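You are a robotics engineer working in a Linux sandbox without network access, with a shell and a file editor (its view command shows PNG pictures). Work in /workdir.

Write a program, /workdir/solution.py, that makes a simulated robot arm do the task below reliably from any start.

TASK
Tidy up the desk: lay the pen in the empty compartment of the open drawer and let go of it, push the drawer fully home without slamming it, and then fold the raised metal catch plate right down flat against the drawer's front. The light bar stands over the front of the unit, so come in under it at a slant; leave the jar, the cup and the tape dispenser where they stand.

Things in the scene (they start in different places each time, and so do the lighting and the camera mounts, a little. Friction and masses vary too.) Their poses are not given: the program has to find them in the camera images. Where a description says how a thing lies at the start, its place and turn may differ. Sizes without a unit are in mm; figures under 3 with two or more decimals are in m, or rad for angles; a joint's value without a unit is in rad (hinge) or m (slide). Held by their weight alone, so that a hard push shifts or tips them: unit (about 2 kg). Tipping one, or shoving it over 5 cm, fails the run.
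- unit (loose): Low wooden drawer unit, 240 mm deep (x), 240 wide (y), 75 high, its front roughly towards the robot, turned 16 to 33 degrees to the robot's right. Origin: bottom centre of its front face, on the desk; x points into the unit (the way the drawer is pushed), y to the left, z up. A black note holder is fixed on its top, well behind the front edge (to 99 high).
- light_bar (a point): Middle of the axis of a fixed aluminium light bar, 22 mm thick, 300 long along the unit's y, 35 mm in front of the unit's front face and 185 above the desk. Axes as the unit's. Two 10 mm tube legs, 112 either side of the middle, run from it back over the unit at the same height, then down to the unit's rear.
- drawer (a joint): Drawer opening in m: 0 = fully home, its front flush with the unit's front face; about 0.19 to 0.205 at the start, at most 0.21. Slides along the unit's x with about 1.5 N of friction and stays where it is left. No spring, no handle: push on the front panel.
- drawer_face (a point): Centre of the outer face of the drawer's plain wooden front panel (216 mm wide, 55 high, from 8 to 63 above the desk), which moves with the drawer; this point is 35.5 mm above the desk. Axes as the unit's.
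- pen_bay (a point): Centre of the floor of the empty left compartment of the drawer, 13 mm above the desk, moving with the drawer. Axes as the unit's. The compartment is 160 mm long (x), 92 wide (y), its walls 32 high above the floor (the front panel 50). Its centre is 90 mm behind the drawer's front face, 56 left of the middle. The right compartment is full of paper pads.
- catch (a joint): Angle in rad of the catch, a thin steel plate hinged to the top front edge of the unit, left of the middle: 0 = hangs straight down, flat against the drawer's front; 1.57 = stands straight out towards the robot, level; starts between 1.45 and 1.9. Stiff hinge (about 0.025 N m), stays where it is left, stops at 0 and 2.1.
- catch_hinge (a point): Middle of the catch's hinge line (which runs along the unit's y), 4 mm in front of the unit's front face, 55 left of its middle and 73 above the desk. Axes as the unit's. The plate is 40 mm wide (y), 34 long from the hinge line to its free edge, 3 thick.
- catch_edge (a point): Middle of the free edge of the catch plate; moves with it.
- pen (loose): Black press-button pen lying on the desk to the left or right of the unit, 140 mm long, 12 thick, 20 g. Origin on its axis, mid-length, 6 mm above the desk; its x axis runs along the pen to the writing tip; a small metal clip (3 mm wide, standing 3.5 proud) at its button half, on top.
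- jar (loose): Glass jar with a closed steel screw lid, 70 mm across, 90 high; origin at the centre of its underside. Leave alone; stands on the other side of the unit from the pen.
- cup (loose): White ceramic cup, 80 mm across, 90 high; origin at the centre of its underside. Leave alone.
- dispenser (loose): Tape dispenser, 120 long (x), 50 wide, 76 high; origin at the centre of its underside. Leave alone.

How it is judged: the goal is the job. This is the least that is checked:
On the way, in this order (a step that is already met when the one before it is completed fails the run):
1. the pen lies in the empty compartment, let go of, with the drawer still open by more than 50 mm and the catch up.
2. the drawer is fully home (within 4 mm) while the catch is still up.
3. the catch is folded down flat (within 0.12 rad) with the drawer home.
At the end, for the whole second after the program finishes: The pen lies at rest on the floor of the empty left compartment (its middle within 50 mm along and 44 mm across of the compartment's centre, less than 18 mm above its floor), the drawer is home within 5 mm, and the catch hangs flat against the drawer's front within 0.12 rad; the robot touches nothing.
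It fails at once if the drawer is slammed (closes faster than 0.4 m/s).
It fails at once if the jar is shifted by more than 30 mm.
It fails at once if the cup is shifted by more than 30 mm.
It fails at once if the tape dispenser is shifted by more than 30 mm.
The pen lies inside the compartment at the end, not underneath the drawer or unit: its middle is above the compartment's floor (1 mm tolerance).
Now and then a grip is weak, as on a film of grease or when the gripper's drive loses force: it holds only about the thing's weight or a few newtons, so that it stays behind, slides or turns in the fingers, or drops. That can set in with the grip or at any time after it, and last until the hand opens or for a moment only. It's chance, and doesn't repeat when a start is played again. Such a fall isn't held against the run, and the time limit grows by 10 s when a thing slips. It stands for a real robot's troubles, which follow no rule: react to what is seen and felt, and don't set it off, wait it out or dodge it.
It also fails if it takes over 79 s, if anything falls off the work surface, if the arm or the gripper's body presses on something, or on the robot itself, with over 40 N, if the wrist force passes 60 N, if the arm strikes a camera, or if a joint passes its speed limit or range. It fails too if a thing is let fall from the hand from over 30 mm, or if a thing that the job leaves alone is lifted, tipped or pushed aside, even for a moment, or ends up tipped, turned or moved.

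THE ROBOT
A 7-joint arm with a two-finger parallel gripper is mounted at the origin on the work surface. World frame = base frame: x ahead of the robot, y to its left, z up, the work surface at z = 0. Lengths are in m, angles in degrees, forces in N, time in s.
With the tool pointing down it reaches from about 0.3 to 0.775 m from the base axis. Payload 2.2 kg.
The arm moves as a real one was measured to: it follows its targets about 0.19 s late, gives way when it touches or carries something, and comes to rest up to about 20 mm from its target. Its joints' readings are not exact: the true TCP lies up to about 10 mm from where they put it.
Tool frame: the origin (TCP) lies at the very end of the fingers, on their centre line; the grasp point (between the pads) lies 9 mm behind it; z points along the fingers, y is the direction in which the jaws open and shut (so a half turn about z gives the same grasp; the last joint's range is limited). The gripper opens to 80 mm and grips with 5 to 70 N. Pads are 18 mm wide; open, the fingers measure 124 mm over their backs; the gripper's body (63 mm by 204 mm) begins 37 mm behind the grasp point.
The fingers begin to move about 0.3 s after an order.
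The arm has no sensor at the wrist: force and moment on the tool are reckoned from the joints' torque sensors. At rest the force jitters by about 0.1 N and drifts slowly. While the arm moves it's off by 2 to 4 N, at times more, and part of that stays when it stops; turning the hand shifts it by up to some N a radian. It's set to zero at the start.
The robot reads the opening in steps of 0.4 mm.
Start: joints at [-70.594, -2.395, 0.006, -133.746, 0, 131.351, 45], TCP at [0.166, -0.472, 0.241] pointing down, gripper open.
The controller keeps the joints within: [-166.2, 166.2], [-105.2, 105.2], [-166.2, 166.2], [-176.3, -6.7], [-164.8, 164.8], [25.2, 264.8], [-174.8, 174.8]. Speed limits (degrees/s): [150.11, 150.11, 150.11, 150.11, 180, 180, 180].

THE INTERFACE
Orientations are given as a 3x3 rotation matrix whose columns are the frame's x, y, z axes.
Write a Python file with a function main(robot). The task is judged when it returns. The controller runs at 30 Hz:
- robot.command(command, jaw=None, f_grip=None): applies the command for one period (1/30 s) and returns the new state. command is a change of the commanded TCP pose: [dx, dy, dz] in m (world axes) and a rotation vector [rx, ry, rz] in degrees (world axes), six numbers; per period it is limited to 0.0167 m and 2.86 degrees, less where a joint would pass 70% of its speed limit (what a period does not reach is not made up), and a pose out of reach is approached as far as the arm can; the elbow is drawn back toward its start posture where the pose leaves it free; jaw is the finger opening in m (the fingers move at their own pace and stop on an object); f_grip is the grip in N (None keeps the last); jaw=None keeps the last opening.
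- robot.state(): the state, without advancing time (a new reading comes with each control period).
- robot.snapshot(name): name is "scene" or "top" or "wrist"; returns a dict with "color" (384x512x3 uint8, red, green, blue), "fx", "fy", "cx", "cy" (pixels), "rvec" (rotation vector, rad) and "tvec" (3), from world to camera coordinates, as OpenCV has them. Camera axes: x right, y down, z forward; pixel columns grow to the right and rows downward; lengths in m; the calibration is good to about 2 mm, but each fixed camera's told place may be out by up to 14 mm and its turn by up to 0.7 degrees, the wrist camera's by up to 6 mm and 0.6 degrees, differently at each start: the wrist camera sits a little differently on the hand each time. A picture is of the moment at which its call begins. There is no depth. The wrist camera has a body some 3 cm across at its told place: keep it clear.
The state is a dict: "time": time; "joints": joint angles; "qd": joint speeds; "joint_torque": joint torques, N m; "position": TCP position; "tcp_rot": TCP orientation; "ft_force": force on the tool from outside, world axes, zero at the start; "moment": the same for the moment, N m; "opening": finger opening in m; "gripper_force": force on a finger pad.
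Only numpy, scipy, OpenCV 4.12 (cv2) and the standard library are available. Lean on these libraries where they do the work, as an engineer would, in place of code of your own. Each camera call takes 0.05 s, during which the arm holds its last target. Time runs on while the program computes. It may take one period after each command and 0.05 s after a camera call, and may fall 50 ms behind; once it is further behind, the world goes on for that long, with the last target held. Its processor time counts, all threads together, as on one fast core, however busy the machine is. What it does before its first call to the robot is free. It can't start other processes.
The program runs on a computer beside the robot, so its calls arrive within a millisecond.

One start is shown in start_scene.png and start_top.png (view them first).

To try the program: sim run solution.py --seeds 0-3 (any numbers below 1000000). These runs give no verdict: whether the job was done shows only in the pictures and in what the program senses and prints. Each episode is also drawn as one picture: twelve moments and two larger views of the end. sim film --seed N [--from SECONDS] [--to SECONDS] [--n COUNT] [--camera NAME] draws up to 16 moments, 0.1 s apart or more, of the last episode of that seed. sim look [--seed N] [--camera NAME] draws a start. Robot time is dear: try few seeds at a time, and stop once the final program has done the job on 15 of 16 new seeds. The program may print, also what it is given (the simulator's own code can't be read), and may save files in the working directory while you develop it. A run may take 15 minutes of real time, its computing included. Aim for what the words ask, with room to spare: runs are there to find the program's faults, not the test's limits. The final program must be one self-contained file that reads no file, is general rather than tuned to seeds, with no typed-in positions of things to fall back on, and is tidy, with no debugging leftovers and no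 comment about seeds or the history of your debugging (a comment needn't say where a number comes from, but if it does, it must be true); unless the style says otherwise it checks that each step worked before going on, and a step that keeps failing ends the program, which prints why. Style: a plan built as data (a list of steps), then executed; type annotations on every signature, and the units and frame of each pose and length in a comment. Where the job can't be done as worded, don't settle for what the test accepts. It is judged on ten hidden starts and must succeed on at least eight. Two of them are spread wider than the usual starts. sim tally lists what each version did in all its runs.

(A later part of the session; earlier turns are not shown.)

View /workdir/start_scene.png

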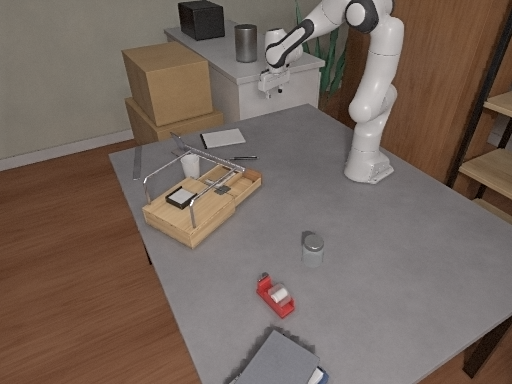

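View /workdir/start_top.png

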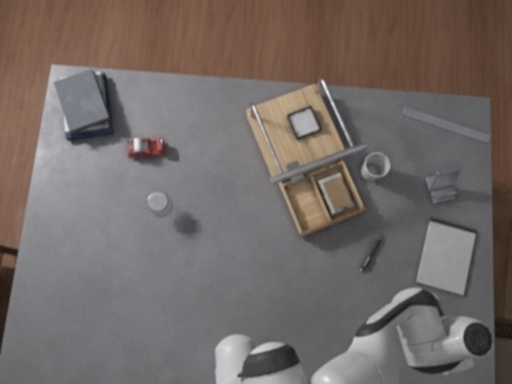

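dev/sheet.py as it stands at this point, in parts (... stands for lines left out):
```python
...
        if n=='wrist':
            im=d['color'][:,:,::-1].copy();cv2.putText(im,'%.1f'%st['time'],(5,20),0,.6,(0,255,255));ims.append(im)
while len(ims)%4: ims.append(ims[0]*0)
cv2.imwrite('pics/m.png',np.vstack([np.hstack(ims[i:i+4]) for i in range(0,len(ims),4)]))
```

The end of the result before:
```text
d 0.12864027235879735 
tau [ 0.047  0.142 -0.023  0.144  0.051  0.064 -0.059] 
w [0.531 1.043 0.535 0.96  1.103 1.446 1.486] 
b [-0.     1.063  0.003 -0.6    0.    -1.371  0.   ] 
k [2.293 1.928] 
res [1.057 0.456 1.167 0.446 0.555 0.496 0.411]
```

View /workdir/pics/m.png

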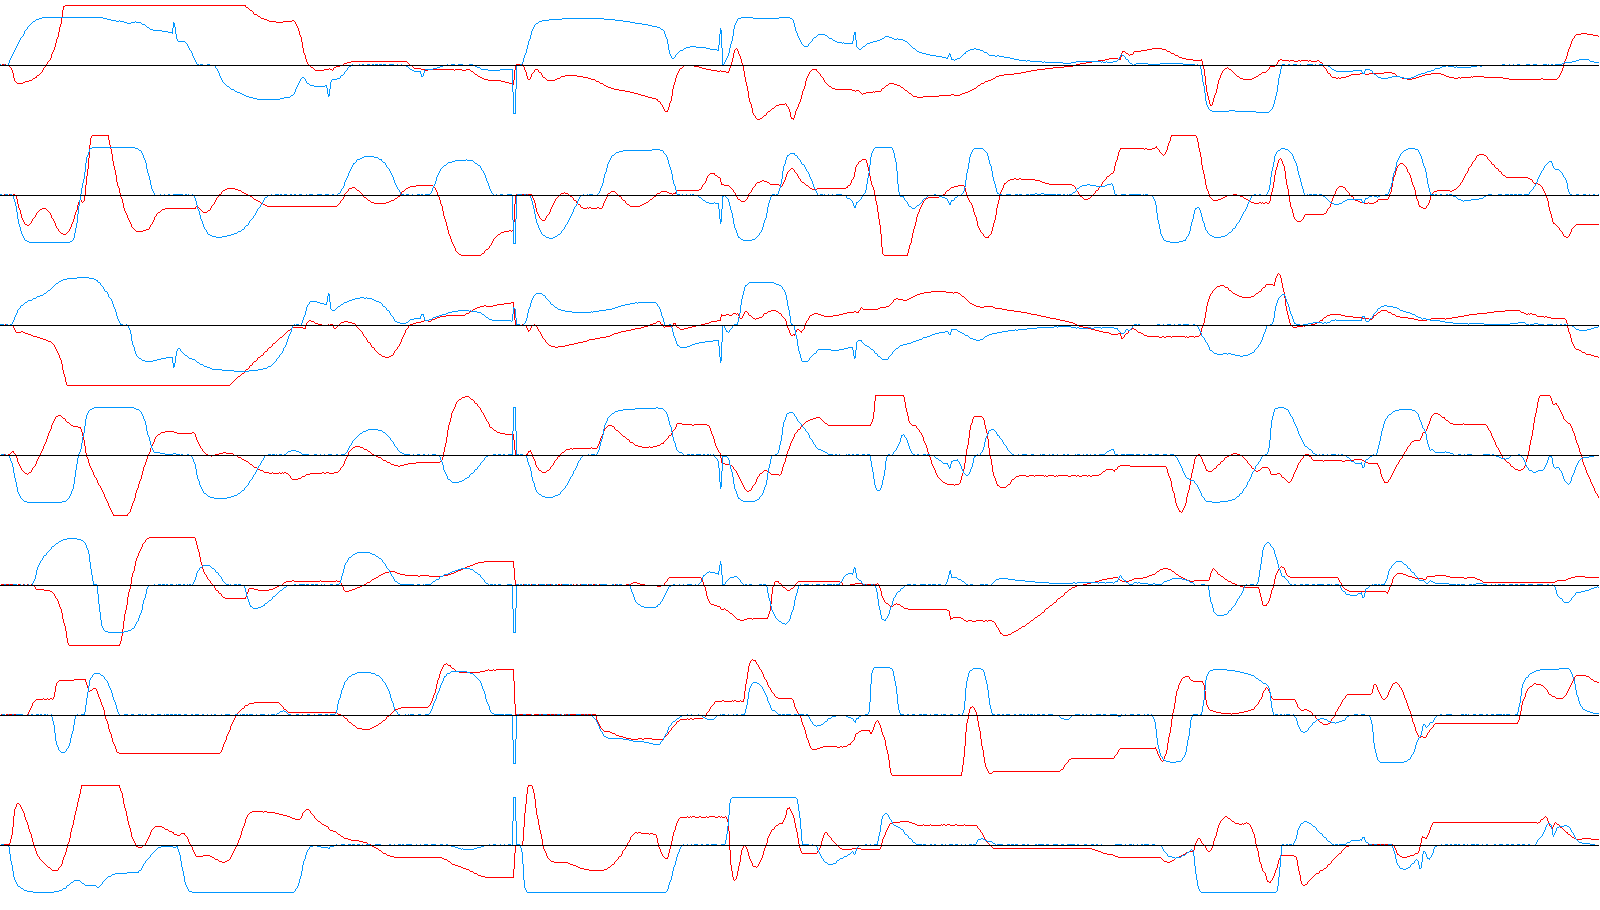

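```bash
cd /workdir; cat > dev/ident3.py <<'E'
import sys;sys.path.insert(0,'dev')
from ident import *
from functools import lru_cache
@lru_cache(None)
def CS(k,k5): return [np.radians(cmdq(c,np.r_[0,0,k,0,k5,0,0]/100)) for c,_,_,_ in D]
JS=[np.array([jac(fk(q)) for q in np.radians(Q)]) for _,Q,_,_ in D]
KQ=np.array([40,30,50,25,35,25,10.]);DQ=np.array([4,6,5,5,3,2,1.])
def gains(J,x):
    kx=np.repeat(x[1:3],3);dx=np.repeat(x[3:5],3)
    return J.transpose(0,2,1)@(kx[:,None]*J)+np.diag(KQ),J.transpose(0,2,1)@(dx[:,None]*J)+np.diag(DQ*x[5])
def plant3(C,Q,J,tq,tm,x):
    K,Dm=gains(J,x);f=x[6:13];b=x[13:20];q=np.radians(Q[0]);v=np.zeros(7);o=[q]
    Cd=np.array([np.interp(tm-x[0],tm,c) for c in C.T]).T
    for i in range(1,len(tm)):
        h=tm[i]-tm[i-1];A=Dm[i]+K[i]*h*.5;t=K[i]@(Cd[i]-q)-b*tq[i]/30
        for it in range(4):
            for j in range(7):
                r=t[j]-A[j]@v+A[j,j]*v[j];v[j]=(r-f[j] if r>f[j] else r+f[j] if r<-f[j] else 0)/A[j,j]
        q=q+v*h;o.append(q)
    return np.degrees(o)
def g(x): return np.r_[np.concatenate([(plant3(C,Q,J,tq,tm,x)-Q).ravel() for C,J,(_,Q,tq,tm) in zip(CS(x[20],x[21]),JS,D)]),x[13:20]*np.r_[30,0,30,0,30,3,30]]
if __name__=='__main__':
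  x0=np.r_[.08,400,15,37,2,1,[1.]*4,[.6]*3,[0]*7,2.4,0]
  with Pool(4) as P: r=optimize.least_squares(g,x0,x_scale=np.r_[.05,100,5,10,1,.3,[.3]*14,1,1],max_nfev=20,loss='soft_l1',f_scale=.15,workers=P.map);x=r.x
  print('d',x[0],'kx',x[1:6],'\nf',x[6:13],'\nb',x[13:20],'\nk',x[20:],'\nres',r.fun[:-7].reshape(-1,7).std(0));np.savez('data/model.npz',x=x)
E
time OMP_NUM_THREADS=1 python3 dev/ident3.py
```

```text
d 0.127882190168271 kx [134.258   6.479   4.873   0.459   0.769] 
f [0.443 0.691 0.521 0.683 0.716 0.689 0.334] 
b [ 0.     0.979  0.003  0.219 -0.001  1.221  0.001] 
k [2.344 1.961] 
res [1.092 0.323 1.159 0.24  0.495 0.308 0.338]

real	1m44.406s
user	3m17.680s
sys	0m0.527s
```

```bash
cd /workdir; cat > dev/tune.py <<'E'
import sys;sys.path[:0]=['dev','.']
import numpy as np,kin,solution as S
from kin import fk,jac,Q0,Rot,LO,HI
from collections import deque
np.set_printoptions(precision=1,suppress=True,linewidth=170)
X=np.load('data/model.npz')['x'];KQ=np.array([40,30,50,25,35,25,10.]);DQ=np.array([4,6,5,5,3,2,1.]);VM=np.radians([150.11]*4+[180]*3)*.7/30
class Mock:
    def __init__(s,fs=1,kx=1): s.q=Q0.copy();s.c=Q0.copy();s.h=deque([s.c]*5,maxlen=5);s.v=np.zeros(7);s.t=0;s.f=X[6:13]*fs;s.kx=kx;s.o=.08
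    def state(s):
        T=fk(s.q)[-1];return dict(time=s.t,joints=np.degrees(s.q),qd=np.degrees(s.v),position=T[:3,3],tcp_rot=T[:3,:3],ft_force=np.zeros(3),opening=s.o)
    def command(s,c,jaw=None,f_grip=None):
        c=np.array(c);c[:3]/=max(1,np.linalg.norm(c[:3])/.0167);c[3:]/=max(1,np.linalg.norm(c[3:])/2.86)
        T=fk(s.c)[-1];p=T[:3,3]+c[:3];R=Rot.from_rotvec(c[3:],degrees=True).as_matrix()@T[:3,:3];q=s.c
        for it in range(2):
            F=fk(q);J=jac(F);P=np.linalg.pinv(J);q=q+P@np.r_[p-F[-1][:3,3],Rot.from_matrix(R@F[-1][:3,:3].T).as_rotvec()]
            if it==0:q=q+(np.eye(7)-P@J)@(np.r_[0,0,.0235,0,.01,0,0]*(Q0-q))
            q=np.clip(q,LO,HI)
        s.c=s.c+(q-s.c)/max(1,(np.abs(q-s.c)/VM).max());s.h.append(s.c)
        F=fk(s.q);J=jac(F);K=J.T@(np.repeat(X[1:3]*s.kx,3)[:,None]*J)+np.diag(KQ);A=J.T@(np.repeat(X[3:5]*s.kx,3)[:,None]*J)+np.diag(DQ*X[5])+K/60
        g=np.zeros(7);g[1]=-70*np.hypot(*F[-1][:2,3]);g[3]=19;g[5]=2
        t=K@(.84*s.h[0]+.16*s.h[1]-s.q)-X[13:20]*g/30;v=s.v;f=s.f
        for it in range(5):
            for j in range(7):
                r=t[j]-A[j]@v+A[j,j]*v[j];v[j]=(r-f[j] if r>f[j] else r+f[j] if r<-f[j] else 0)/A[j,j]
        s.q=s.q+v/30;s.t+=1/30;s.o=jaw;return s.state()
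def make(ki,kp,ff,delta,lag,f13=1,drift=1,jac_=None):
    class A(S.Arm):
        def __init__(a,r):
            super().__init__(r);a.s=np.zeros(7);a.e=np.zeros(6);a.log=[];a.T=deque([a.tool]*12,maxlen=12);a.u=np.zeros(6)
        def tick(a,target,gain=0):
            e=np.mean([S.difference(a.T[-k],a.tool) for k in lag],0)
            d=S.difference(target,a.target)+ki*e
            J=jac(fk(np.radians(a.state['joints'])));P=np.linalg.pinv(J,rcond=.02);U=np.r_[1,1,1,[np.pi/180]*3]
            dq=P@(d*U)+drift*(np.eye(7)-P@J)@np.radians(a.state['qd'])/30
            s=np.clip(a.s+np.clip(dq/np.radians(delta),-.6,.6),-1,1)
            K=J.T@(np.repeat(X[1:3],3)[:,None]*J)+np.diag(KQ)
            c=d+kp*(e-a.e)+ff*J@np.linalg.solve(K,X[6:13]*np.r_[f13,1,f13,1,1,1,1]*(s-a.s))/U
            a.s=s;a.e=e;a.targets.append(target);a.T.append(target);a.state=a.robot.command(c,jaw=a.jaw);a.log.append(e)
    return A
def trial(a):
    res=[];tt=[]
    for fs,kx,ux,uy,yaw,px,py,pa in [(1,1,.65,0,16,.39,.37,90),(.8,1,.6,-.08,30,.45,-.3,150),(1.25,2,.62,.1,25,.5,.3,200)]:
        arm=make(*a)(Mock(fs,kx));job=S.Job(arm.robot);job.arm=arm;job.unit=S.Unit(S.pose([ux,uy,0],S.turn('z',yaw)),.2);job.grasp=S.hand_in_pen(.003,0)
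        def seg(f):
            n=len(arm.log);f();E=np.array(arm.log[n:]);r.append(np.linalg.norm(E[:,:3],axis=1).max()*1e3);t.append(len(E)/30)
        r=[];t=[]
        try:
          G=S.pose([px,py,.006],S.turn('z',pa+180))@job.grasp
          seg(lambda:arm.move(S.shifted(G,[0,0,.23]),precision=.004));seg(lambda:arm.move(S.shifted(G,[0,0,.09]),precision=.003));seg(lambda:arm.move(S.shifted(G,[0,0,.014]),speed=.15,precision=.0015))
          seg(lambda:arm.touch(np.array([0,0,-1.]),.016,.02,3));arm.move(S.shifted(G,[0,0,.11]),precision=None)
          seg(lambda:arm.move(job.carrying(*S.OVER_BAY),speed=.22));P=[job.carrying(*p) for p in S.INTO_BAY]
          seg(lambda:arm.move(*P[:2],speed=.06,spin=20,precision=.0015));seg(lambda:arm.move(*P[2:],speed=.03,spin=12,precision=.0015))
        except S.StepFailed as e: return '%s %s'%(a,e)
        res.append(r);tt.append(sum(t))
    return '%s %s %s'%(a,np.max(res,0),np.array(tt))
if __name__=='__main__':
    from multiprocessing import Pool
    L=(6,7,8)
    for l in Pool(4).imap(trial,eval(sys.argv[1])): print(l)
E
OMP_NUM_THREADS=1 python3 dev/tune.py "[(.06,0,0,.1,L),(.12,.4,0,.1,L),(.16,.6,0,.1,L),(.06,0,.8,.1,L),(.1,.3,.8,.1,L),(.1,.3,.8,.2,L),(.1,.3,.8,.4,L),(.1,.3,.6,.2,L),(.1,.3,1,.2,L),(.1,.3,.8,.2,L,0),(.1,.3,.8,.2,L,1,0),(.06,.3,.8,.2,L),(.06,.3,.8,.1,L),(.06,.3,.8,.1,(4,6,8,10)),(.06,.3,.8,.1,(5,6,7)),(.06,.3,.8,.1,(7,8,9))]"
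```

```text
(0.06, 0, 0, 0.1, (6, 7, 8)) [14.9 11.7  5.8  1.6 17.5  7.3  6.8] [17.4 14.2 16.1]
(0.12, 0.4, 0, 0.1, (6, 7, 8)) [11.   6.7  4.   5.6 10.8  8.3  7.8] [17.7 15.8 13.1]
(0.16, 0.6, 0, 0.1, (6, 7, 8)) [9.6 5.9 3.7 5.3 8.6 8.2 7. ] [16.8 15.1 14.6]
(0.06, 0, 0.8, 0.1, (6, 7, 8)) [10.5  8.1  3.6  1.7  8.3  4.9  2.3] [15.2 13.4 13.8]
(0.1, 0.3, 0.8, 0.1, (6, 7, 8)) [8.4 7.1 3.6 1.9 7.5 5.  2.8] [14.9 13.3 13.2]
(0.1, 0.3, 0.8, 0.2, (6, 7, 8)) [8.4 7.1 3.8 1.7 7.1 4.7 2.8] [15.  13.9 13.3]
(0.1, 0.3, 0.8, 0.4, (6, 7, 8)) [8.6 7.  3.3 2.8 7.1 4.7 3. ] [16.1 14.9 13.1]
(0.1, 0.3, 0.6, 0.2, (6, 7, 8)) [8.5 6.2 4.  2.  7.3 5.8 4.2] [15.5 14.  13.1]
(0.1, 0.3, 1, 0.2, (6, 7, 8)) [8.3 8.1 3.4 2.2 7.5 3.6 3.2] [15.4 15.2 13.8]
(0.1, 0.3, 0.8, 0.2, (6, 7, 8), 0) [7.6 7.  3.8 1.7 6.5 5.  2.1] [15.  13.8 13.3]
(0.1, 0.3, 0.8, 0.2, (6, 7, 8), 1, 0) [8.4 7.8 3.8 1.7 7.5 4.7 3. ] [15.  13.8 13.3]
(0.06, 0.3, 0.8, 0.2, (6, 7, 8)) [9.1 7.8 3.3 1.5 6.9 4.6 3.2] [14.1 12.8 13.6]
(0.06, 0.3, 0.8, 0.1, (6, 7, 8)) [9.  8.5 3.3 1.4 6.8 4.7 2.4] [14.1 12.7 13.2]
(0.06, 0.3, 0.8, 0.1, (4, 6, 8, 10)) [9.1 8.  2.7 1.5 7.2 5.  2.4] [14.2 12.7 13.3]
(0.06, 0.3, 0.8, 0.1, (5, 6, 7)) [13.   6.3  4.2  1.8  6.3  4.   2.5] [15.7 13.5 14.9]
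(0.06, 0.3, 0.8, 0.1, (7, 8, 9)) [12.6 15.5  5.5  1.5 12.8  5.5  2.8] [14.9 13.4 14.7]
```

```bash
cd /workdir; sed -i 's|c=d+kp\*(e-a.e)+ff\*J@np.linalg.solve(K,X\[6:13\]\*np.r_\[f13,1,f13,1,1,1,1\]\*(s-a.s))/U|c=d+kp*(e-a.e)+ff*J@(np.linalg.solve(K,X[6:13]*np.r_[f13,1,f13,1,1,1,1]*(s-a.s)) if jac_ is None else np.radians(jac_)*(s-a.s))/U|' dev/tune.py
OMP_NUM_THREADS=1 python3 dev/tune.py "[(.07,.3,.85,.15,(5,6,7,8),0,0),(.07,.3,.85,.15,(5,6,7,8),.6,0),(.07,.3,.85,.15,(5,6,7,8),1,0),(.07,.3,.7,.15,(5,6,7,8),0,0,(0,1,0,1,1,1.4,1.4)),(.07,.3,.5,.15,(5,6,7,8),0,0,(0,1,0,1,1,1.4,1.4)),(.07,.3,.6,.15,(5,6,7,8),0,0,(.4,1,.4,1,1,1.4,1.4)),(.07,0,.85,.15,(5,6,7,8),.6,0),(.07,.5,.85,.15,(5,6,7,8),.6,0)]"
cat > dev/inhand.py <<'E'
import sys;sys.path.insert(0,'.')
from solution import *
import pickle
np.set_printoptions(precision=1,suppress=True,linewidth=170)
for f in sys.argv[1:]:
  log,sn,_=pickle.load(open(f,'rb'))
  W=[(View.of(d),pose(s['position'],s['tcp_rot']),s['opening']) for n,d,s in sn if n=='wrist']
  m=mount_error(*W[0]);print('mount',m*1e3)
  for v,T,j in W:
    if not .009<j<.016: continue
    v=replace(v,frame=shifted(v.frame,T[:3,:3]@m));p=v.paleness()
    for r in range(205,311,15):
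        g=ndimage.gaussian_filter1d(p[r-5:r+6].mean(0),.8,order=1);u=np.arange(200,320,.1);gi=ndimage.map_coordinates(g,[u],order=3);a,b=u[gi.argmin()],u[gi.argmax()]
        print(r,round(b-a,1),[local(T,v.frame[:3,3]+v.rays([(a+b)/2,r])*409*d/(b-a))*1e3 for d in (.012,.011)])
E
python3 dev/inhand.py data/r_62050910.pkl
```

```text
(0.07, 0.3, 0.85, 0.15, (5, 6, 7, 8), 0, 0) [9.8 4.4 3.3 1.5 5.7 4.4 1.9] [15.6 13.8 13.7]
(0.07, 0.3, 0.85, 0.15, (5, 6, 7, 8), 0.6, 0) [10.   5.   3.3  1.5  5.6  4.2  2.5] [15.6 13.7 13.7]
(0.07, 0.3, 0.85, 0.15, (5, 6, 7, 8), 1, 0) [10.2  5.7  3.3  1.5  5.6  4.2  3.3] [15.6 13.6 13.7]
(0.07, 0.3, 0.7, 0.15, (5, 6, 7, 8), 0, 0, (0, 1, 0, 1, 1, 1.4, 1.4)) [10.9 10.9  7.5  7.6  7.   8.1  7. ] [16.4 13.9 16.2]
(0.07, 0.3, 0.5, 0.15, (5, 6, 7, 8), 0, 0, (0, 1, 0, 1, 1, 1.4, 1.4)) [11.   5.6  5.3  4.1  8.9  8.1  5.3] [17.3 14.1 15.2]
(0.07, 0.3, 0.6, 0.15, (5, 6, 7, 8), 0, 0, (0.4, 1, 0.4, 1, 1, 1.4, 1.4)) [11.5  9.6  6.6  4.3  7.5  8.   6.1] [16.2 15.  14.3]
(0.07, 0, 0.85, 0.15, (5, 6, 7, 8), 0.6, 0) [11.4  5.4  4.1  2.1  7.3  4.1  3. ] [15.2 13.9 14.5]
(0.07, 0.5, 0.85, 0.15, (5, 6, 7, 8), 0.6, 0) [9.3 4.6 2.9 1.5 4.9 4.  2.7] [15.3 13.1 13.6]
mount [ 5.8 -2.  -0.5]
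205 51.4 [array([43.6, -0.3, -5. ]), array([ 46.7,  -0.5, -12.3])]
220 50.2 [array([39.3, -0.2, -4.2]), array([ 42.8,  -0.4, -11.6])]
235 49.3 [array([35.2, -0.2, -3.8]), array([ 39. ,  -0.4, -11.2])]
250 47.8 [array([30.2, -0.1, -2.3]), array([34.4, -0.3, -9.9])]
265 46.7 [array([25.4, -0.1, -1.5]), array([30. , -0.3, -9.2])]
280 43.7 [array([17.7,  0.3,  3.3]), array([23. ,  0.1, -4.7])]
295 44.0 [array([14.3,  0.1,  1.2]), array([19.9, -0.1, -6.6])]
310 43.0 [array([8.8, 0.2, 1.9]), array([14.9, -0. , -6. ])]
```

```bash
cd /workdir; python3 - <<'E'
import sys;sys.path.insert(0,'.')
from solution import *
import pickle
np.set_printoptions(precision=1,suppress=True,linewidth=170)
log,sn,_=pickle.load(open('data/r_62050910.pkl','rb'))
W=[(View.of(d),pose(s['position'],s['tcp_rot']),s['opening']) for n,d,s in sn if n=='wrist']
m=mount_error(*W[0]);W=[(replace(v,frame=shifted(v.frame,T[:3,:3]@m)),T,j) for v,T,j in W]
v=W[3][0];p=find_pen(v,np.array([.39,.375,.012]),.09,hand_mask(*W[3]));print(p[:3,3]*1e3)
g=v.sample(v.image,grid(p,.08,.015,.0001));G=g.mean(2)
for x in range(-55,46,10):
    c=ndimage.gaussian_filter1d(G[:,800+x*10-40:800+x*10+40].mean(1),3,order=1);print(x,(c[180:].argmax()+180-c[:120].argmin())/10,end=' | ')
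cv2.imwrite('pics/m.png',np.vstack([g[:,:1536,::-1],cv2.resize(W[4][0].image[60:,130:386,::-1].transpose(1,0,2),(1536,1214),interpolation=cv2.INTER_CUBIC)[350:850]]))
E
python3 dev/trace.py data/r_62050910.pkl 23.5 27.5 6
```

View /workdir/pics/m.png

```text
[387.7 374.1  12. ]
-55 11.1 | -45 11.2 | -35 11.2 | -25 11.2 | -15 11.4 | -5 11.4 | 5 11.3 | 15 11.3 | 25 11.5 | 35 11.4 | 45 11.3 | 23.69 [512.1  15.1  71.8] cmd-p [ 4.3  2.8 11.9] F [-5.7 -1.7  0.9] o 11.2 25
23.89 [512.6  15.1  72.6] cmd-p [ 3.   2.7 13.2] F [-5.5 -2.   1.7] o 11.2 25
24.09 [513.6  14.9  74.6] cmd-p [ 0.9  2.9 12.6] F [-4.8 -1.2  1.4] o 11.2 25
24.29 [514.6  14.9  76.5] cmd-p [-1.7  3.  11.2] F [-3.1 -1.4  0.9] o 11.2 25
24.49 [515.3  15.2  77.9] cmd-p [-4.4  2.6  9.3] F [-1.6 -1.3  0.3] o 11.2 25
24.69 [515.4  15.4  78.1] cmd-p [-6.7  2.3  8.3] F [-1.6 -1.8  0.8] o 11.2 25
24.89 [515.1  15.4  77.9] cmd-p [-8.5  2.1  7.7] F [-0.6 -2.1  1. ] o 11.2 25
25.09 [513.8  15.6  77.1] cmd-p [-5.8  2.4  6.4] F [-0.8 -1.3  0.1] o 11.2 25
25.29 [513.3  16.1  76.8] cmd-p [0.3 3.4 2.1] F [-0.6 -1.2 -0.8] o 11.2 25
25.49 [515.6  17.3  76.9] cmd-p [ 5.2  3.9 -3.8] F [-2.6 -1.4  0.7] o 11.2 25
25.69 [519.6  18.1  74.5] cmd-p [  7.1   4.4 -10. ] F [-4.8 -3.   1.4] o 11.2 25
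25.89 [523.6  19.2  67.9] cmd-p [  6.9   3.9 -14. ] F [-3.8 -2.   2.5] o 11.2 25
26.09 [527.4  19.9  55.9] cmd-p [  6.2   3.7 -12.2] F [-1.6 -1.6 -0.2] o 11.2 25
26.29 [531.7  20.6  43.9] cmd-p [ 3.8  3.1 -8.5] F [-3.3 -1.6 -1.4] o 11.2 25
26.49 [535.9  21.3  34.6] cmd-p [-0.2  2.2 -5. ] F [-2.1 -1.5 -0.5] o 11.2 25
26.69 [537.5  22.7  29.9] cmd-p [-2.5  0.4 -1.5] F [-3.7 -3.4  3.6] o 11.2 25
26.89 [537.4  22.7  28.8] cmd-p [-4.  -0.7 -0.1] F [-3.8 -3.   5.1] o 11.2 25
27.09 [537.4  22.5  28.6] cmd-p [-5.4 -1.5  0.5] F [-3.5 -2.6  4.6] o 11.2 25
27.29 [537.3  22.3  28.5] cmd-p [-6.8 -2.1  1.1] F [-2.9 -2.   4.5] o 11.2 25
27.49 [537.2  22.1  28.5] cmd-p [-8.1 -2.8  1.6] F [-2.2 -2.1  4.2] o 11.2 25
```

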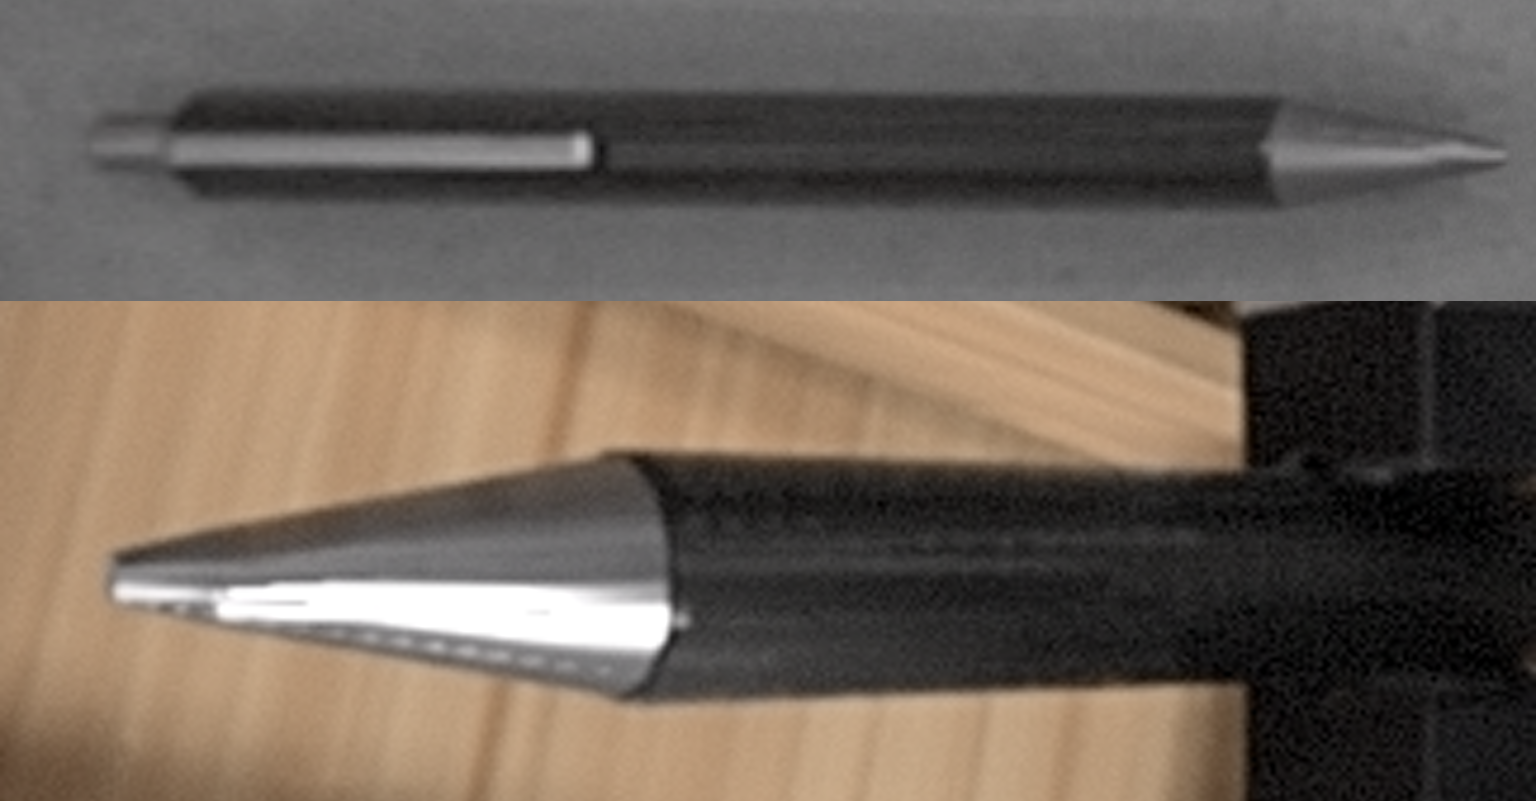

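```bash
cd /workdir; python3 - <<'E'
s=open('solution.py').read()
def rep(a,b,n=1):
    global s
    assert s.count(a)>=1,a
    s=s.replace(a,b)
rep('''RATE = 30.0  # Hz
LAG_TICKS = 6  # control periods by which the arm trails its target
''','''RATE = 30.0  # Hz
LAG_TICKS = 8  # the arm is held against its targets of 5 to 8 control periods ago
LINKS = [(0, 0.333, 0), (0, 0, -90), (0, 0.316, 90), (0.0825, 0, 90), (-0.0825, 0.384, -90),
         (0, 0, 90), (0.088, 0, 90)]  # modified Denavit-Hartenberg a, d (m) and alpha (degrees)
# The arm as a spring with dry friction in its joints. Only the ratios of these figures matter.
JOINT_STIFFNESS = np.array([40.0, 30, 50, 25, 35, 25, 10])  # N m / rad
TOOL_STIFFNESS = np.repeat([134.0, 6.5], 3)  # N / m, N m / rad
FRICTION = np.array([0.15, 0.59, 0.15, 0.58, 0.6, 0.59, 0.28])  # N m: the part that is made up for
''')
rep("BARREL_HALF, CONE_X = 0.054, 0.047  # the black barrel; where it meets the tip (pen frame)",
    "BARREL_HALF, BARREL_WIDTH = 0.054, 0.0114  # the black barrel, as the cameras see it\nCONE_X = 0.047  # pen frame: where the barrel meets the metal tip")
a=s.index("class Arm:");b=s.index("    def move(")
s=s[:a]+'''def joint_frames(joints: Array) -> Array:
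    """World poses of the arm's seven joints at the given angles (degrees); z is each one's axis."""
    frames = [pose()]
    for (a, d, alpha), angle in zip(LINKS, joints):
        frames.append(frames[-1] @ pose([a, 0, 0], turn("x", alpha))
                      @ pose([0, 0, d], turn("z", angle)))
    return np.array(frames[1:])


class Arm:
    """Moves the tool along world poses, making up for the arm's friction and sag."""

    def __init__(self, robot: Any) -> None:
        self.robot = robot
        self.state = robot.state()
        self.targets = deque([self.tool] * LAG_TICKS, maxlen=LAG_TICKS)  # world poses, newest last
        self.error = np.zeros(6)  # m and degrees, world axes
        self.sliding = np.zeros(7)  # -1 to 1: which way each joint is being driven
        self.jaw, self.grip = JAW_OPEN, GRIP_FORCE  # m and N, as ordered
        self.holding = False
        self.mount = np.zeros(3)  # m, tool frame: correction of the wrist camera's place

    @property
    def tool(self) -> Array:
        """The measured tool pose (world)."""
        return pose(self.state["position"], self.state["tcp_rot"])

    @property
    def target(self) -> Array:
        """The tool pose (world) that is being aimed at."""
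        return self.targets[-1]

    def friction_lead(self, step: Array) -> Array:
        """Extra command that carries reversing joints across their dead band.

        `step` and the result are a shift (m) and a rotation vector (degrees) in world axes.
        """
        frames, to_si = joint_frames(self.state["joints"]), np.repeat([1, np.pi / 180], 3)
        axes = frames[:, :3, 2]
        jacobian = np.c_[np.cross(axes, self.state["position"] - frames[:, :3, 3]), axes].T
        joint_step = np.degrees(np.linalg.pinv(jacobian, rcond=0.02) @ (step * to_si))
        before = self.sliding
        self.sliding = np.clip(before + np.clip(joint_step / 0.15, -0.6, 0.6), -1, 1)
        stiffness = jacobian.T @ (TOOL_STIFFNESS[:, None] * jacobian) + np.diag(JOINT_STIFFNESS)
        return jacobian @ np.linalg.solve(stiffness, FRICTION * (self.sliding - before)) / to_si

    def tick(self, target: Array) -> None:
        """One control period towards `target` (world), with PI feedback on the measured pose."""
        tool = self.tool
        error = np.mean([difference(self.targets[age], tool) for age in range(4)], axis=0)
        step = difference(target, self.target) + 0.07 * error
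        command = step + 0.3 * (error - self.error) + self.friction_lead(step)
        self.error = error
        self.targets.append(target)
        self.state = self.robot.command(command, jaw=self.jaw, f_grip=self.grip)
        if self.holding and self.state["opening"] < 1.3 * PEN_RADIUS:
            self.holding = False
            raise StepFailed("the pen slipped out of the fingers")

'''+s[b:]
rep('''        rest_force = np.array(self.state["ft_force"])
        for coords in ndimage.uniform_filter1d(path, 9, axis=0, mode="nearest"):
            self.tick(from_coords(coords), 0.05)
            if np.linalg.norm(self.state["ft_force"] - rest_force) > BUMP_FORCE:
''','''        for coords in ndimage.uniform_filter1d(path, 9, axis=0, mode="nearest"):
            self.tick(from_coords(coords))
            if np.linalg.norm(self.state["ft_force"]) > BUMP_FORCE:
''')
rep("BUMP_FORCE = 14.0","BUMP_FORCE = 18.0")
rep("self.tick(self.target, 0.08)","self.tick(self.target)")
rep("range(int(2 * RATE))","range(int(1.5 * RATE))")
rep('''        here = self.tool
        self.tick(here)
        self.targets.extend([here] * LAG_TICKS)
''','''        here = self.tool
        command = difference(here, self.target) - 0.3 * self.error
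        self.targets.extend([here] * LAG_TICKS)
        self.error = np.zeros(6)
        self.state = self.robot.command(command)
''')
rep("int(distance / speed * RATE) + LAG_TICKS + 2","int(distance / speed * RATE) + LAG_TICKS + 4")
rep("count > LAG_TICKS + 1 and","count > LAG_TICKS and")
# top pen
a=s.index("def find_pen_from_top");b=s.index("def find_pen(")
s=s[:a]+'''def find_pen_from_top(top: View, joints: Array, ruled_out: Sequence[Array]) -> Array:
    """Rough pose (world) of the pen on the open desk, with the arm at `joints` (degrees).

    Places in `ruled_out` (m, world) are passed over.
    """
    step = 0.003
    points = desk_grid(PEN_RADIUS, step)
    shade, warmth = relative_shade(top, points), top.sample(top.warmth(), points)
    arm = np.zeros(top.image.shape[:2], np.float32)
    cv2.polylines(arm, [top.project(joint_frames(joints)[:, :3, 3]).astype(np.int32)], False, 1, 70)
    penalty = (2 * np.clip(cv2.blur(shade, (5, 5)) - 0.12, 0, 0.3)
               + 2 * np.clip(warmth - np.median(warmth) - 0.12, 0, 0.2)
               + top.sample(arm, points) + ~in_reach(points))
    for place in ruled_out:
        penalty += np.linalg.norm(points - place, axis=-1) < 0.06
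    penalty = cv2.dilate(penalty.astype(np.float32), np.ones((3, 3)))
    pen, score = find_stripe(shade, points, step, 0.3, penalty)
    if score < 0.08:
        raise StepFailed("the top camera does not see the pen")
    return pen


'''+s[b:]
# in-hand
rep('''def pen_in_hand(view: View, tool: Array) -> Array | None:
    """The held pen's pose (tool frame, x away from the camera), seen against wood, or None.

    The barrel's width in the picture gives its depth and so its pitch; its near end gives how
    far along it is held.
    """''','''def measure_grasp(view: View, tool: Array, lean: float) -> tuple[float, float] | None:
    """How the pen is held, seen against wood: offset (m) and lean (degrees) as in `Grasp`.

    The barrel's width in the picture gives its depth and so the lean, which is taken to be the
    planned `lean` unless it clearly differs. None if the pen's near end is not in sight.
    """''')
a=s.index("    slope = ndimage.gaussian_filter(np.gradient(read(view.paleness(), pixels)");b=s.index("# ------------------------------------------------------------------------------------ motion")
s=s[:a]+'''    barrel = (rows > end_row + 120) & (rows < end_row + 170)  # clear of the tip or button
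    if barrel.sum() > 20:
        red = read(view.image[..., 0].astype(np.float32), pixels[barrel])
        slope = ndimage.gaussian_filter(red, (3, 1), order=(0, 1))
        widths = (offsets[np.where(offsets > 14, slope, -1).argmax(axis=1)]
                  - offsets[np.where(offsets < -14, slope, 1).argmin(axis=1)])
        depths = view.matrix[0, 0] * BARREL_WIDTH / widths
        rays = view.rays(np.c_[columns, rows][barrel])
        x, _, z = local(tool, view.frame[:3, 3] + rays * depths[:, None]).T
        seen = float(np.median(np.degrees(np.arctan2(-z - GRIP_DEPTH, x))))
        print("   lean seen", round(seen, 1), "planned", round(lean, 1))
        if abs(np.radians(seen - lean)) * np.median(x) > 0.005:
            lean = seen
    eye = local(tool, view.frame[:3, 3]) + [0, 0, GRIP_DEPTH]
    ray = view.rays([np.interp(end_row, rows, columns), end_row]) @ tool[:3, :3]
    axis = turn("y", lean)[:, 0]
    length, _ = np.linalg.solve(np.c_[axis, -ray][::2], eye[::2])
    return PEN_HALF - length, lean


'''+s[b:]
a=s.index("def hand_in_pen")
s=s[:a]+'''@dataclass(frozen=True)
class Grasp:
    """How the hand holds the pen, in a pen frame whose x axis points away from the camera."""
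    offset: float  # m from the pen's middle towards the camera
    lean: float  # degrees: the hand leans towards the camera's side
    roll: float = 0.0  # degrees about the pen

    @property
    def tool(self) -> Array:
        """The tool's pose (pen frame)."""
        return (pose([-self.offset, 0, 0], turn("x", self.roll) @ hand_rotation(0, self.lean))
                @ pose([0, 0, GRIP_DEPTH]))


def room_from_above(tool: Array, jaw: float, obstacles: Array) -> float:
    """Least clearance (m) of the hand as it comes straight down to world pose `tool`."""
    near = obstacles[np.linalg.norm(obstacles[:, :2] - tool[:2, 3], axis=1) < 0.15]
    wrist_yaw = to_coords(tool)[3] - heading(tool[:3, 3])
    if not -100 < wrist_yaw < 205:  # beyond the last joint's range
        return -np.inf
    if not len(near):
        return AMPLE_ROOM
    return min(AMPLE_ROOM, *(clearance(shifted(tool, [0, 0, rise]), jaw, near)
                             for rise in (0, 0.035, 0.07, 0.1)))


def plan_grasp(pen: Array, obstacles: Array) -> tuple[Array, Grasp, float]:
    """The best grasp of a pen at world pose `pen`: its pen frame, itself, its clearance (m).

    The nearer to the middle it is, the more it leans, to keep the wrist off the bar at the bay.
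    """
    options = []
    for flip, offset, roll in itertools.product((0, 180), (0.003, 0.014, 0.026, 0.038),
                                                (0, -4, 4, -8, 8)):
        frame, grasp = pen @ pose(rotation=turn("z", flip)), Grasp(offset, 7 - 330 * offset, roll)
        room = room_from_above(frame @ grasp.tool, JAW_PICK, obstacles)
        wrist_yaw = to_coords(frame @ grasp.tool)[3] - heading(pen[:3, 3])
        cost = 0.12 * offset + 0.0004 * abs(roll) + 0.00001 * abs(wrist_yaw - 180)
        options.append((room - cost, frame, grasp, room))
    return max(options, key=lambda option: option[0])[1:]


def plan_sweep(pen: Array, obstacles: Array) -> tuple[Array, Array, float]:
    """The best sideways push of a hemmed-in pen (world pose), by both fingers at once.

    Returns the tool's first pose (world), the push (m, world) and the clearance (m).
    """
    options = []
    for side, flip, lean in itertools.product((1, -1), (0, 180), (0, 12, 24)):
        away = side * pen[:3, 1]
        rotation = (turn("z", heading(away)) @ turn("y", lean) @ turn("z", flip) @ CAMERA_BEHIND)
        start = pose(pen[:3, 3] - away * (PEN_RADIUS + PAD_HALF + 0.005) - [0, 0, 0.001], rotation)
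        push = away * 0.065
        rolled = apply(shifted(pen, push), line((-PEN_HALF, 0, 0), (PEN_HALF, 0, 0), 0.02))
        gaps = np.linalg.norm(rolled[:, None, :2] - obstacles[obstacles[:, 2] < 0.1, :2], axis=2)
        room = min(gaps.min() - 0.02, *(room_from_above(shifted(start, push * part), JAW_SWEEP,
                                                        obstacles) for part in (0, 0.5, 1)))
        options.append((room - 0.0001 * lean, start, push, room))
    return max(options, key=lambda option: option[0])[1:]


class Job:
    """The steps of the job, and what is known of the scene (all poses in the world frame)."""

    def __init__(self, robot: Any) -> None:
        self.robot = robot
        self.arm = Arm(robot)
        self.home = self.arm.tool
        self.unit: Unit
        self.top: View  # the top picture, its camera shifted to agree with the wrist camera
        self.clutter: Array  # obstacle rows
        self.pen: Array  # where the pen was last seen or held
        self.picked_at: Array  # tool pose in which the pen was gripped
        self.grasp: Grasp
        self.not_the_pen: list[Array] = []  # places (m) where a close look found no pen
        self.stowed = False  # the pen has been seen lying in the bay
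        self.catch = CATCH_UP[1]  # degrees

    # Poses.

    def obstacles(self) -> Array:
        """Obstacle rows (m, world) of everything but the pen."""
        return np.vstack([self.unit.obstacles(), self.clutter])

    def over_desk(self, frame: Array, height: float) -> Array:
        """A pose raised or lowered to `height` (m) above the desk."""
        return shifted(frame, [0, 0, self.unit.frame[2, 3] + height - frame[2, 3]])

    def survey_pose(self, y: float = 0.01) -> Array:
        """Tool pose from which the camera looks down into the drawer, at `y` (m, drawer frame)."""
        return self.unit.drawer @ pose([0.08, y, HIGH], hand_rotation(BAY_YAW, -6))

    def carrying(self, x: float, y: float, z: float, pitch: float) -> Array:
        """Tool pose with the pen's middle at x, y, z (m, drawer frame), far end pitched down."""
        rotation = turn("z", BAY_YAW) @ turn("y", pitch) @ turn("x", BAY_ROLL)
        return self.unit.drawer @ pose([x, y, z], rotation) @ self.grasp.tool

    def route_to_bay(self) -> list[Array]:
        """Tool poses from above the place of the pick, round the bar's end, to above the bay."""
        frame, lifted = self.unit.frame, self.over_desk(self.picked_at, LOW)
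        x, y, z = local(frame, lifted[:3, 3])
        clear_x = BAR_X - 0.135  # m, unit frame: from here back the hand can turn freely
        if x > clear_x and abs(y) > DRAWER_HALF:
            y = np.sign(y) * max(abs(y), BAR_HALF + 0.125)
        way = [pose(apply(frame, [each, y, z]), lifted[:3, :3]) for each in (x, min(x, clear_x))]
        over_bay = self.carrying(*OVER_BAY)
        before = shifted(over_bay, frame[:3, 0] * (clear_x - local(frame, over_bay[:3, 3])[0]))
        return [lifted, *way, before, over_bay]

    def pushing(self, rotation: Array, opening: float) -> Array:
        """Tool pose with the left fingertip on the drawer's face, that being `opening` (m) out."""
        point = np.array([-opening, PUSH_Y, PUSH_Z])
        return self.unit.frame @ fingertip_pose(rotation, point, np.array([-1.0, 0, 0]))

    def on_plate(self, angle: float, gap: float = 0.0) -> Array:
        """Tool pose with the left fingertip `gap` (m) off the catch, that being at `angle`."""
        along, out = plate_axes(angle)
        point = HINGE + along * 0.022 + out * (PLATE_THICK / 2 + gap)
        return self.unit.frame @ fingertip_pose(slant_rotation(), point, out)

    # The pen.

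    def locate_unit(self) -> None:
        """Calibrate the wrist camera and find the unit, first from the top, then from close by."""
        arm = self.arm
        arm.move(self.home, precision=None)
        arm.mount += mount_error(arm.look()[0], arm.tool, arm.state["opening"])
        top, joints = View.of(self.robot.snapshot("top")), arm.state["joints"]
        self.unit = rough = fit_unit(top, find_unit(top), np.zeros(top.image.shape[:2], np.float32),
                                     (5, 5), (0.01, 0.0005, 0.003))
        arm.move(self.survey_pose(), spin=80, precision=0.005)
        view, mask = arm.look()
        self.unit = fit_unit(view, rough, mask, (50, 25, 12, 6, 4, 3), (0.03, 0.006, 0.008))
        self.top = replace(top, frame=shifted(
            top.frame, (self.unit.drawer[:3, 3] - rough.drawer[:3, 3]) * [1, 1, 0]))
        self.clutter = find_clutter(self.top, self.unit)
        self.pen = find_pen_from_top(self.top, joints, [])

    def rise_to(self, goal: Array) -> None:
        """Rise, backing away from the light bar if over the drawer, and go to the high `goal`."""
        arm, frame = self.arm, self.unit.frame
        x, y, z = local(frame, arm.target[:3, 3])
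        if z < LOW + 0.02:
            back = min(0.0, BAR_X - 0.1 - x) if abs(y) < DRAWER_HALF else 0.0
            arm.move(self.over_desk(shifted(arm.target, frame[:3, 0] * back), LOW), speed=0.2,
                     precision=None)
        arm.jaw = JAW_OPEN
        arm.move(self.over_desk(arm.target, HIGH), goal, precision=0.005)

    def sight_pen(self, height: float, reach: float) -> tuple[View, Array | None]:
        """Look for the pen within `reach` (m) of its last place, at `height` (m) over the desk."""
        view, mask = self.arm.look()
        return view, find_pen(view, self.over_desk(self.pen, height)[:3, 3], reach, mask)

    def locate_pen(self) -> None:
        """Measure the pen's pose from above, with two views where it may not lie on the desk."""
        arm = self.arm
        if arm.holding:
            self.put_pen_back()
        if self.unit.covers(self.pen[:3, 3], 0.02):
            above = self.survey_pose(local(self.unit.frame, self.pen[:3, 3])[1] / 2 - 0.02)
        else:
            frame, grasp, _ = plan_grasp(self.pen, self.obstacles())
            above = self.over_desk(frame @ replace(grasp, offset=0.02, lean=0).tool, HIGH)
        self.rise_to(above)
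        view, pen = self.sight_pen(PEN_RADIUS, 0.18)
        if pen is None:
            self.not_the_pen.append(self.pen[:3, 3])
            arm.move(self.home, precision=0.01)
            top = replace(self.top, image=self.robot.snapshot("top")["color"])
            self.pen = find_pen_from_top(top, arm.state["joints"], self.not_the_pen)
            raise StepFailed("the pen is not where it was expected")
        self.pen, self.not_the_pen = pen, []
        if self.unit.covers(apply(pen, line((-PEN_HALF, 0, 0), (PEN_HALF, 0, 0))), 0.01).any():
            view, pen = self.sight_pen(0.025, 0.11)
            across = self.pen[:3, 1] * np.sign(self.pen[:3, 1] @ (self.pen - view.frame)[:3, 3])
            arm.move(shifted(above, across * 0.06), precision=0.005)
            second_view, second = self.sight_pen(0.025, 0.11)
            if pen is None or second is None:
                raise StepFailed("the pen shows in only one of two views")
            self.pen = triangulate_pen([view, second_view], [pen, second])
        x, y, z = local(self.unit.drawer, apply(self.pen, [[-0.055, 0, 0], [0.055, 0, 0]])).T
        self.stowed = bool(np.all((x > BAY_X[0]) & (x < BAY_X[1]) & (y > BAY_Y[0]) & (y < BAY_Y[1])
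                                  & (z < FLOOR + PEN_RADIUS + 0.014)))
        print("   pen", (np.c_[x, y, z] * 1000).round().tolist())

    def pen_is_free(self) -> bool:
        """Whether the pen needs no moving before it can be gripped."""
        return self.stowed or plan_grasp(self.pen, self.obstacles())[2] > 0.005

    def sweep_pen(self) -> None:
        """Push a hemmed-in pen sideways into the open, if that leaves the hand more room."""
        arm, obstacles = self.arm, self.obstacles()
        start, push, room = plan_sweep(self.pen, obstacles)
        if room < max(plan_grasp(self.pen, obstacles)[2], 0.002):
            return
        arm.jaw = JAW_SWEEP
        arm.move(self.over_desk(start, HIGH), shifted(start, [0, 0, 0.02]), speed=0.25)
        arm.touch(DOWN, 0.032, 0.025, 3.0)
        low = shifted(arm.target, [0, 0, 0.002])
        arm.move(low, shifted(low, push), speed=0.05, precision=None)
        self.pen = shifted(self.pen, push)
        self.locate_pen()

    def pick_pen(self) -> None:
        """Feel for the surface with the fingers astride the pen, grip it and lift it."""
        arm = self.arm
        frame, grasp, room = plan_grasp(self.pen, self.obstacles())
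        print("  ", grasp, round(room * 1000))
        if room < 0.001:
            raise StepFailed("there is no room for the hand round the pen")
        arm.jaw, arm.grip = JAW_PICK, GRIP_FORCE
        arm.move(self.over_desk(frame @ grasp.tool, HIGH), shifted(frame @ grasp.tool, [0, 0, 0.1]),
                 precision=0.004)
        if not self.unit.covers(self.pen[:3, 3], 0.01):
            closer = self.sight_pen(PEN_RADIUS, 0.09)[1]
            if closer is not None:
                frame = closer @ pose(rotation=turn("z", 180 * (closer[:3, 0] @ frame[:3, 0] < 0)))
        self.pen = frame
        arm.move(shifted(frame @ grasp.tool, [0, 0, 0.014]), speed=0.15)
        arm.touch(DOWN, 0.014 + (0.004 if frame[2, 3] > self.unit.frame[2, 3] + 0.03 else 0.014),
                  0.02, 3.0)
        arm.set_jaw(0.0)
        if not 1.5 * PEN_RADIUS < arm.state["opening"] < 2.9 * PEN_RADIUS:
            arm.set_jaw(JAW_RELEASE)
            raise StepFailed("the fingers did not close on the pen")
        arm.holding, self.grasp, self.picked_at = True, replace(grasp, roll=0), arm.target

    def carry_pen(self) -> None:
        """Bring the pen to above the bay, and measure the drawer and how the pen is held."""
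        arm, route = self.arm, self.route_to_bay()
        try:
            arm.move(route[0], speed=0.15, precision=None)
            arm.move(*route[1:], speed=0.22, precision=0.003)
        finally:
            if arm.tool[2, 3] > self.picked_at[2, 3] + 0.02:
                self.pen = self.over_desk(arm.tool @ np.linalg.inv(self.grasp.tool), PEN_RADIUS)
        view, mask = arm.look()
        held = measure_grasp(view, arm.tool, self.grasp.lean)
        print("   held", held)
        if held is None:
            raise StepFailed("the pen's end is not in sight")
        self.unit = fit_unit(view, self.unit, mask, (20, 10, 6, 4, 3), (0.005, 0.002, 0.001))
        self.grasp = Grasp(*held)
        obstacles = self.unit.obstacles()
        room = min(clearance(self.carrying(*point), JAW_RELEASE, obstacles) for point in INTO_BAY)
        print("   room", round(room * 1000, 1))
        if room < 0.003:
            raise StepFailed("the pen has shifted too far in the fingers")

    def put_pen_back(self) -> None:
        """Lay a badly held pen down where it came from, with a grip light enough to level it."""
        arm, route = self.arm, self.route_to_bay()
        if self.unit.covers(arm.target[:3, 3]):
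            arm.move(*route[-2::-1], speed=0.22, precision=0.005)
        else:
            arm.move(route[0], speed=0.15, precision=0.005)
        arm.grip = 5.0
        self.pen = self.picked_at @ np.linalg.inv(self.grasp.tool)
        arm.move(shifted(self.picked_at, [0, 0, 0.002]), speed=0.08)
        arm.holding = False
        arm.set_jaw(JAW_PICK)

    def lay_pen(self) -> None:
        """Thread the pen under the catch, set it on the bay's floor and let go."""
        arm, path = self.arm, [self.carrying(*point) for point in INTO_BAY]
        self.pen = path[-1] @ np.linalg.inv(self.grasp.tool)
        arm.move(*path[:2], speed=0.06, spin=20)
        arm.move(*path[2:], speed=0.035, spin=14, precision=None)
        arm.touch(DOWN, 0.016, 0.02, 2.5)
        arm.holding = False
        arm.set_jaw(JAW_RELEASE)

    # The drawer and the catch.

    def start_drawer(self) -> None:
        """Push the drawer half way with the hand upright: it is too near the base to slant it."""
        arm, rotation, half_way = self.arm, hand_rotation(BAY_YAW), 0.105
        start = self.pushing(rotation, self.unit.opening + 0.022)
        arm.move(self.over_desk(start, LOW), start, speed=0.25, precision=0.004)
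        arm.move(self.pushing(rotation, half_way), speed=0.08, precision=0.003)
        self.unit = replace(self.unit, opening=half_way)
        back = self.pushing(rotation, half_way + 0.025)
        arm.move(back, self.over_desk(back, HIGH), precision=None)

    def slant_hand(self) -> None:
        """Tilt the hand in the arm's own plane, where the wrist passes its singularity smoothly."""
        upright, tilted = apply(self.unit.frame, [[-0.08, 0, HIGH], [-0.08, 0, 0.19]])
        bearing = heading(upright)
        self.arm.move(pose(upright, hand_rotation(bearing)), precision=0.005)
        self.arm.move(pose(tilted, hand_rotation(bearing, SLANT)), spin=45, precision=None)

    def inspect_front(self) -> None:
        """Measure the unit, its drawer and its catch from in front, with the hand slanted."""
        self.arm.move(self.unit.frame @ pose([-0.1, -0.03, 0.15], slant_rotation()), speed=0.2,
                      spin=45, precision=0.004)
        view, mask = self.arm.look()
        self.unit = fit_unit(view, self.unit, mask, (24, 12, 6, 4, 3), (0.008, 0.004, 0.006))
        self.catch = catch_angle(view, self.unit)
        print(f"  drawer open {self.unit.opening * 1000:.1f} mm, catch at {self.catch:.0f} degrees")

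    def shut_drawer(self) -> None:
        """Push the drawer home, feeling for its stop, with the catch between the fingers."""
        arm, rotation = self.arm, slant_rotation()
        start = self.pushing(rotation, self.unit.opening + 0.02)
        arm.move(shifted(start, [0, 0, 0.06]), start, speed=0.2, precision=0.004)
        arm.move(self.pushing(rotation, 0.014), speed=0.07, precision=None)
        print("   felt", arm.touch(self.unit.frame[:3, 0], 0.02, 0.014, 2.5),
              (local(self.pushing(rotation, 0), arm.tool[:3, 3]) @ rotation.T * 1000).round(1))
        arm.move(self.pushing(rotation, 0.06), speed=0.15, precision=None)
        self.unit = replace(self.unit, opening=0.0)
        self.inspect_front()

    def fold_catch(self) -> None:
        """Sweep the left fingertip round the hinge, then press the plate against the drawer."""
        arm, start = self.arm, self.on_plate(self.catch, 0.009)
        arm.move(shifted(start, self.unit.frame[:3, :3] @ [-0.04, 0, 0.01]), start, speed=0.15)
        arm.move(*map(self.on_plate, np.linspace(self.catch, 20, 8)), speed=0.03, precision=None)
        print("   felt", arm.touch(self.unit.frame[:3, 0], 0.015, 0.012, 3.0),
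              (local(self.on_plate(0), arm.tool[:3, 3]) @ slant_rotation().T * 1000).round(1))
        arm.move(self.on_plate(0, 0.05), speed=0.15, precision=None)
        self.inspect_front()


@dataclass(frozen=True)
class Step:
    """One step of the plan. Its action raises StepFailed if it notices that it went wrong."""
    name: str
    action: Callable[[], None]
    skip: Callable[[], bool] = lambda: False  # true if there is no need for the step
    check: Callable[[], bool] = lambda: True  # true if, by what was measured, the step worked
    retry_from: str = ""  # the step to go back to after a failure, if not this one
    tries: int = 3


def make_plan(job: Job) -> list[Step]:
    """The steps of the job, in order."""
    def stowed() -> bool:
        return job.stowed

    def drawer_home() -> bool:
        return job.unit.opening < 0.0025

    find_pen_again = {"retry_from": "find the pen", "tries": 4}
    return [
        Step("find the unit", job.locate_unit, tries=2),
        Step("find the pen", job.locate_pen, tries=4),
        Step("make room round the pen", job.sweep_pen, job.pen_is_free, **find_pen_again),
        Step("grip the pen", job.pick_pen, stowed, **find_pen_again),
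        Step("carry the pen", job.carry_pen, stowed, **find_pen_again),
        Step("lay the pen in the bay", job.lay_pen, stowed, **find_pen_again),
        Step("see the pen lie in the bay", job.locate_pen, stowed, stowed, **find_pen_again),
        Step("push the drawer half way", job.start_drawer, tries=2),
        Step("slant the hand", job.slant_hand, tries=2),
        Step("see the catch stand up", job.inspect_front, check=lambda: job.catch > 60, tries=2),
        Step("push the drawer home", job.shut_drawer, check=drawer_home),
        Step("fold the catch", job.fold_catch, check=lambda: job.catch < 6 and drawer_home()),
    ]


def execute(plan: Sequence[Step], clock: Callable[[], float]) -> None:
    """Run the plan, going back after a failed step; stop when one step has failed too often."""
    names, failures, index = [step.name for step in plan], Counter(), 0
    while index < len(plan):
        step = plan[index]
        try:
            if not step.skip():
                step.action()
                if not step.check():
                    raise StepFailed("what is seen afterwards is not as it should be")
                print(f"{clock():5.1f} s  done: {step.name}")
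            index += 1
        except StepFailed as failure:
            failures[step.name] += 1
            print(f"{clock():5.1f} s  failed: {step.name}: {failure}")
            if failures[step.name] >= step.tries:
                print(f"Giving up: '{step.name}' has failed {step.tries} times.")
                return
            index = names.index(step.retry_from or step.name)
    print("The desk is tidy.")


def main(robot: Any) -> None:
    """Tidy the desk."""
    execute(make_plan(Job(robot)), lambda: robot.state()["time"])
'''
rep("from collections import deque","from collections import Counter, deque")
rep("JAW_OPEN, JAW_PICK, JAW_RELEASE = 0.080, 0.030, 0.024","JAW_OPEN, JAW_SWEEP, JAW_PICK, JAW_RELEASE = 0.080, 0.050, 0.030, 0.024")
rep("PUSH_Y, PUSH_Z = 0.100, 0.055  # m, unit frame: where the left fingertip meets the drawer","PUSH_Y, PUSH_Z = 0.094, 0.048  # m, unit frame: the middle of the fingertip that pushes the drawer")
rep("BUMP_FORCE =","DOWN = np.array([0.0, 0.0, -1.0])  # world\nAMPLE_ROOM = 0.014  # m: more clearance than this is no better\nBUMP_FORCE =")
rep("(0.090, 0.051, 0.027, 0.0)]","(0.090, 0.051, 0.028, 0.0)]")
open('solution.py','w').write(s)
E
sim run dev/run.py --seeds 3
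```

```text
seed 3: ran (67.12 s, 0.73 s of it while the program computed)
  peaks (forces smoothed over 0.04 s; joint_speed as a share of its limit): {'wrist_N': 7.98, 'joint_speed': 0.45}
  printed:
      4.8 s  done: find the unit
       pen [[-10.0, -185.0, 1.0], [-117.0, -157.0, 1.0]]
      7.9 s  done: find the pen
      8.0 s  done: make room round the pen
       Grasp(offset=0.003, lean=6.01, roll=0) 0
      8.0 s  failed: grip the pen: there is no room for the hand round the pen
       pen [[-8.0, -182.0, 1.0], [-115.0, -159.0, 1.0]]
      8.9 s  done: find the pen
      9.1 s  done: make room round the pen
       Grasp(offset=0.003, lean=6.01, roll=0) 1
     14.5 s  done: grip the pen
       lean seen 8.4 planned 6.0
       held (np.float64(-0.002637665919062379), 6.01)
       room 4.5
     19.5 s  done: carry the pen
     24.9 s  done: lay the pen in the bay
       pen [[40.0, 57.0, 7.0], [144.0, 24.0, 18.0]]
     29.2 s  done: see the pen lie in the bay
     34.4 s  done: push the drawer half way
     37.5 s  done: slant the hand
      drawer open 113.4 mm, catch at 91 degrees
     39.4 s  done: see the catch stand up
       felt False [ 6.4 -0.1 -0.4]
      drawer open 1.6 mm, catch at 90 degrees
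     47.7 s  done: push the drawer home
       felt True [-3.5 -0.   1.9]
      drawer open 1.7 mm, catch at 13 degrees
     54.1 s  failed: fold the catch: what is seen afterwards is not as it should be
       felt True [-3.4  0.5  4.1]
      drawer open 1.7 mm, catch at 12 degrees
     59.9 s  failed: fold the catch: what is seen afterwards is not as it should be
       felt True [-3.   0.4  4. ]
      drawer open 1.6 mm, catch at 12 degrees
     65.8 s  failed: fold the catch: what is seen afterwards is not as it should be
    Giving up: 'fold the catch' has failed 3 times.
    /workdir/data/r_69196638.pkl
seed 3 drawn, picture: /workdir/pics/film_6_3.png
1 run
```

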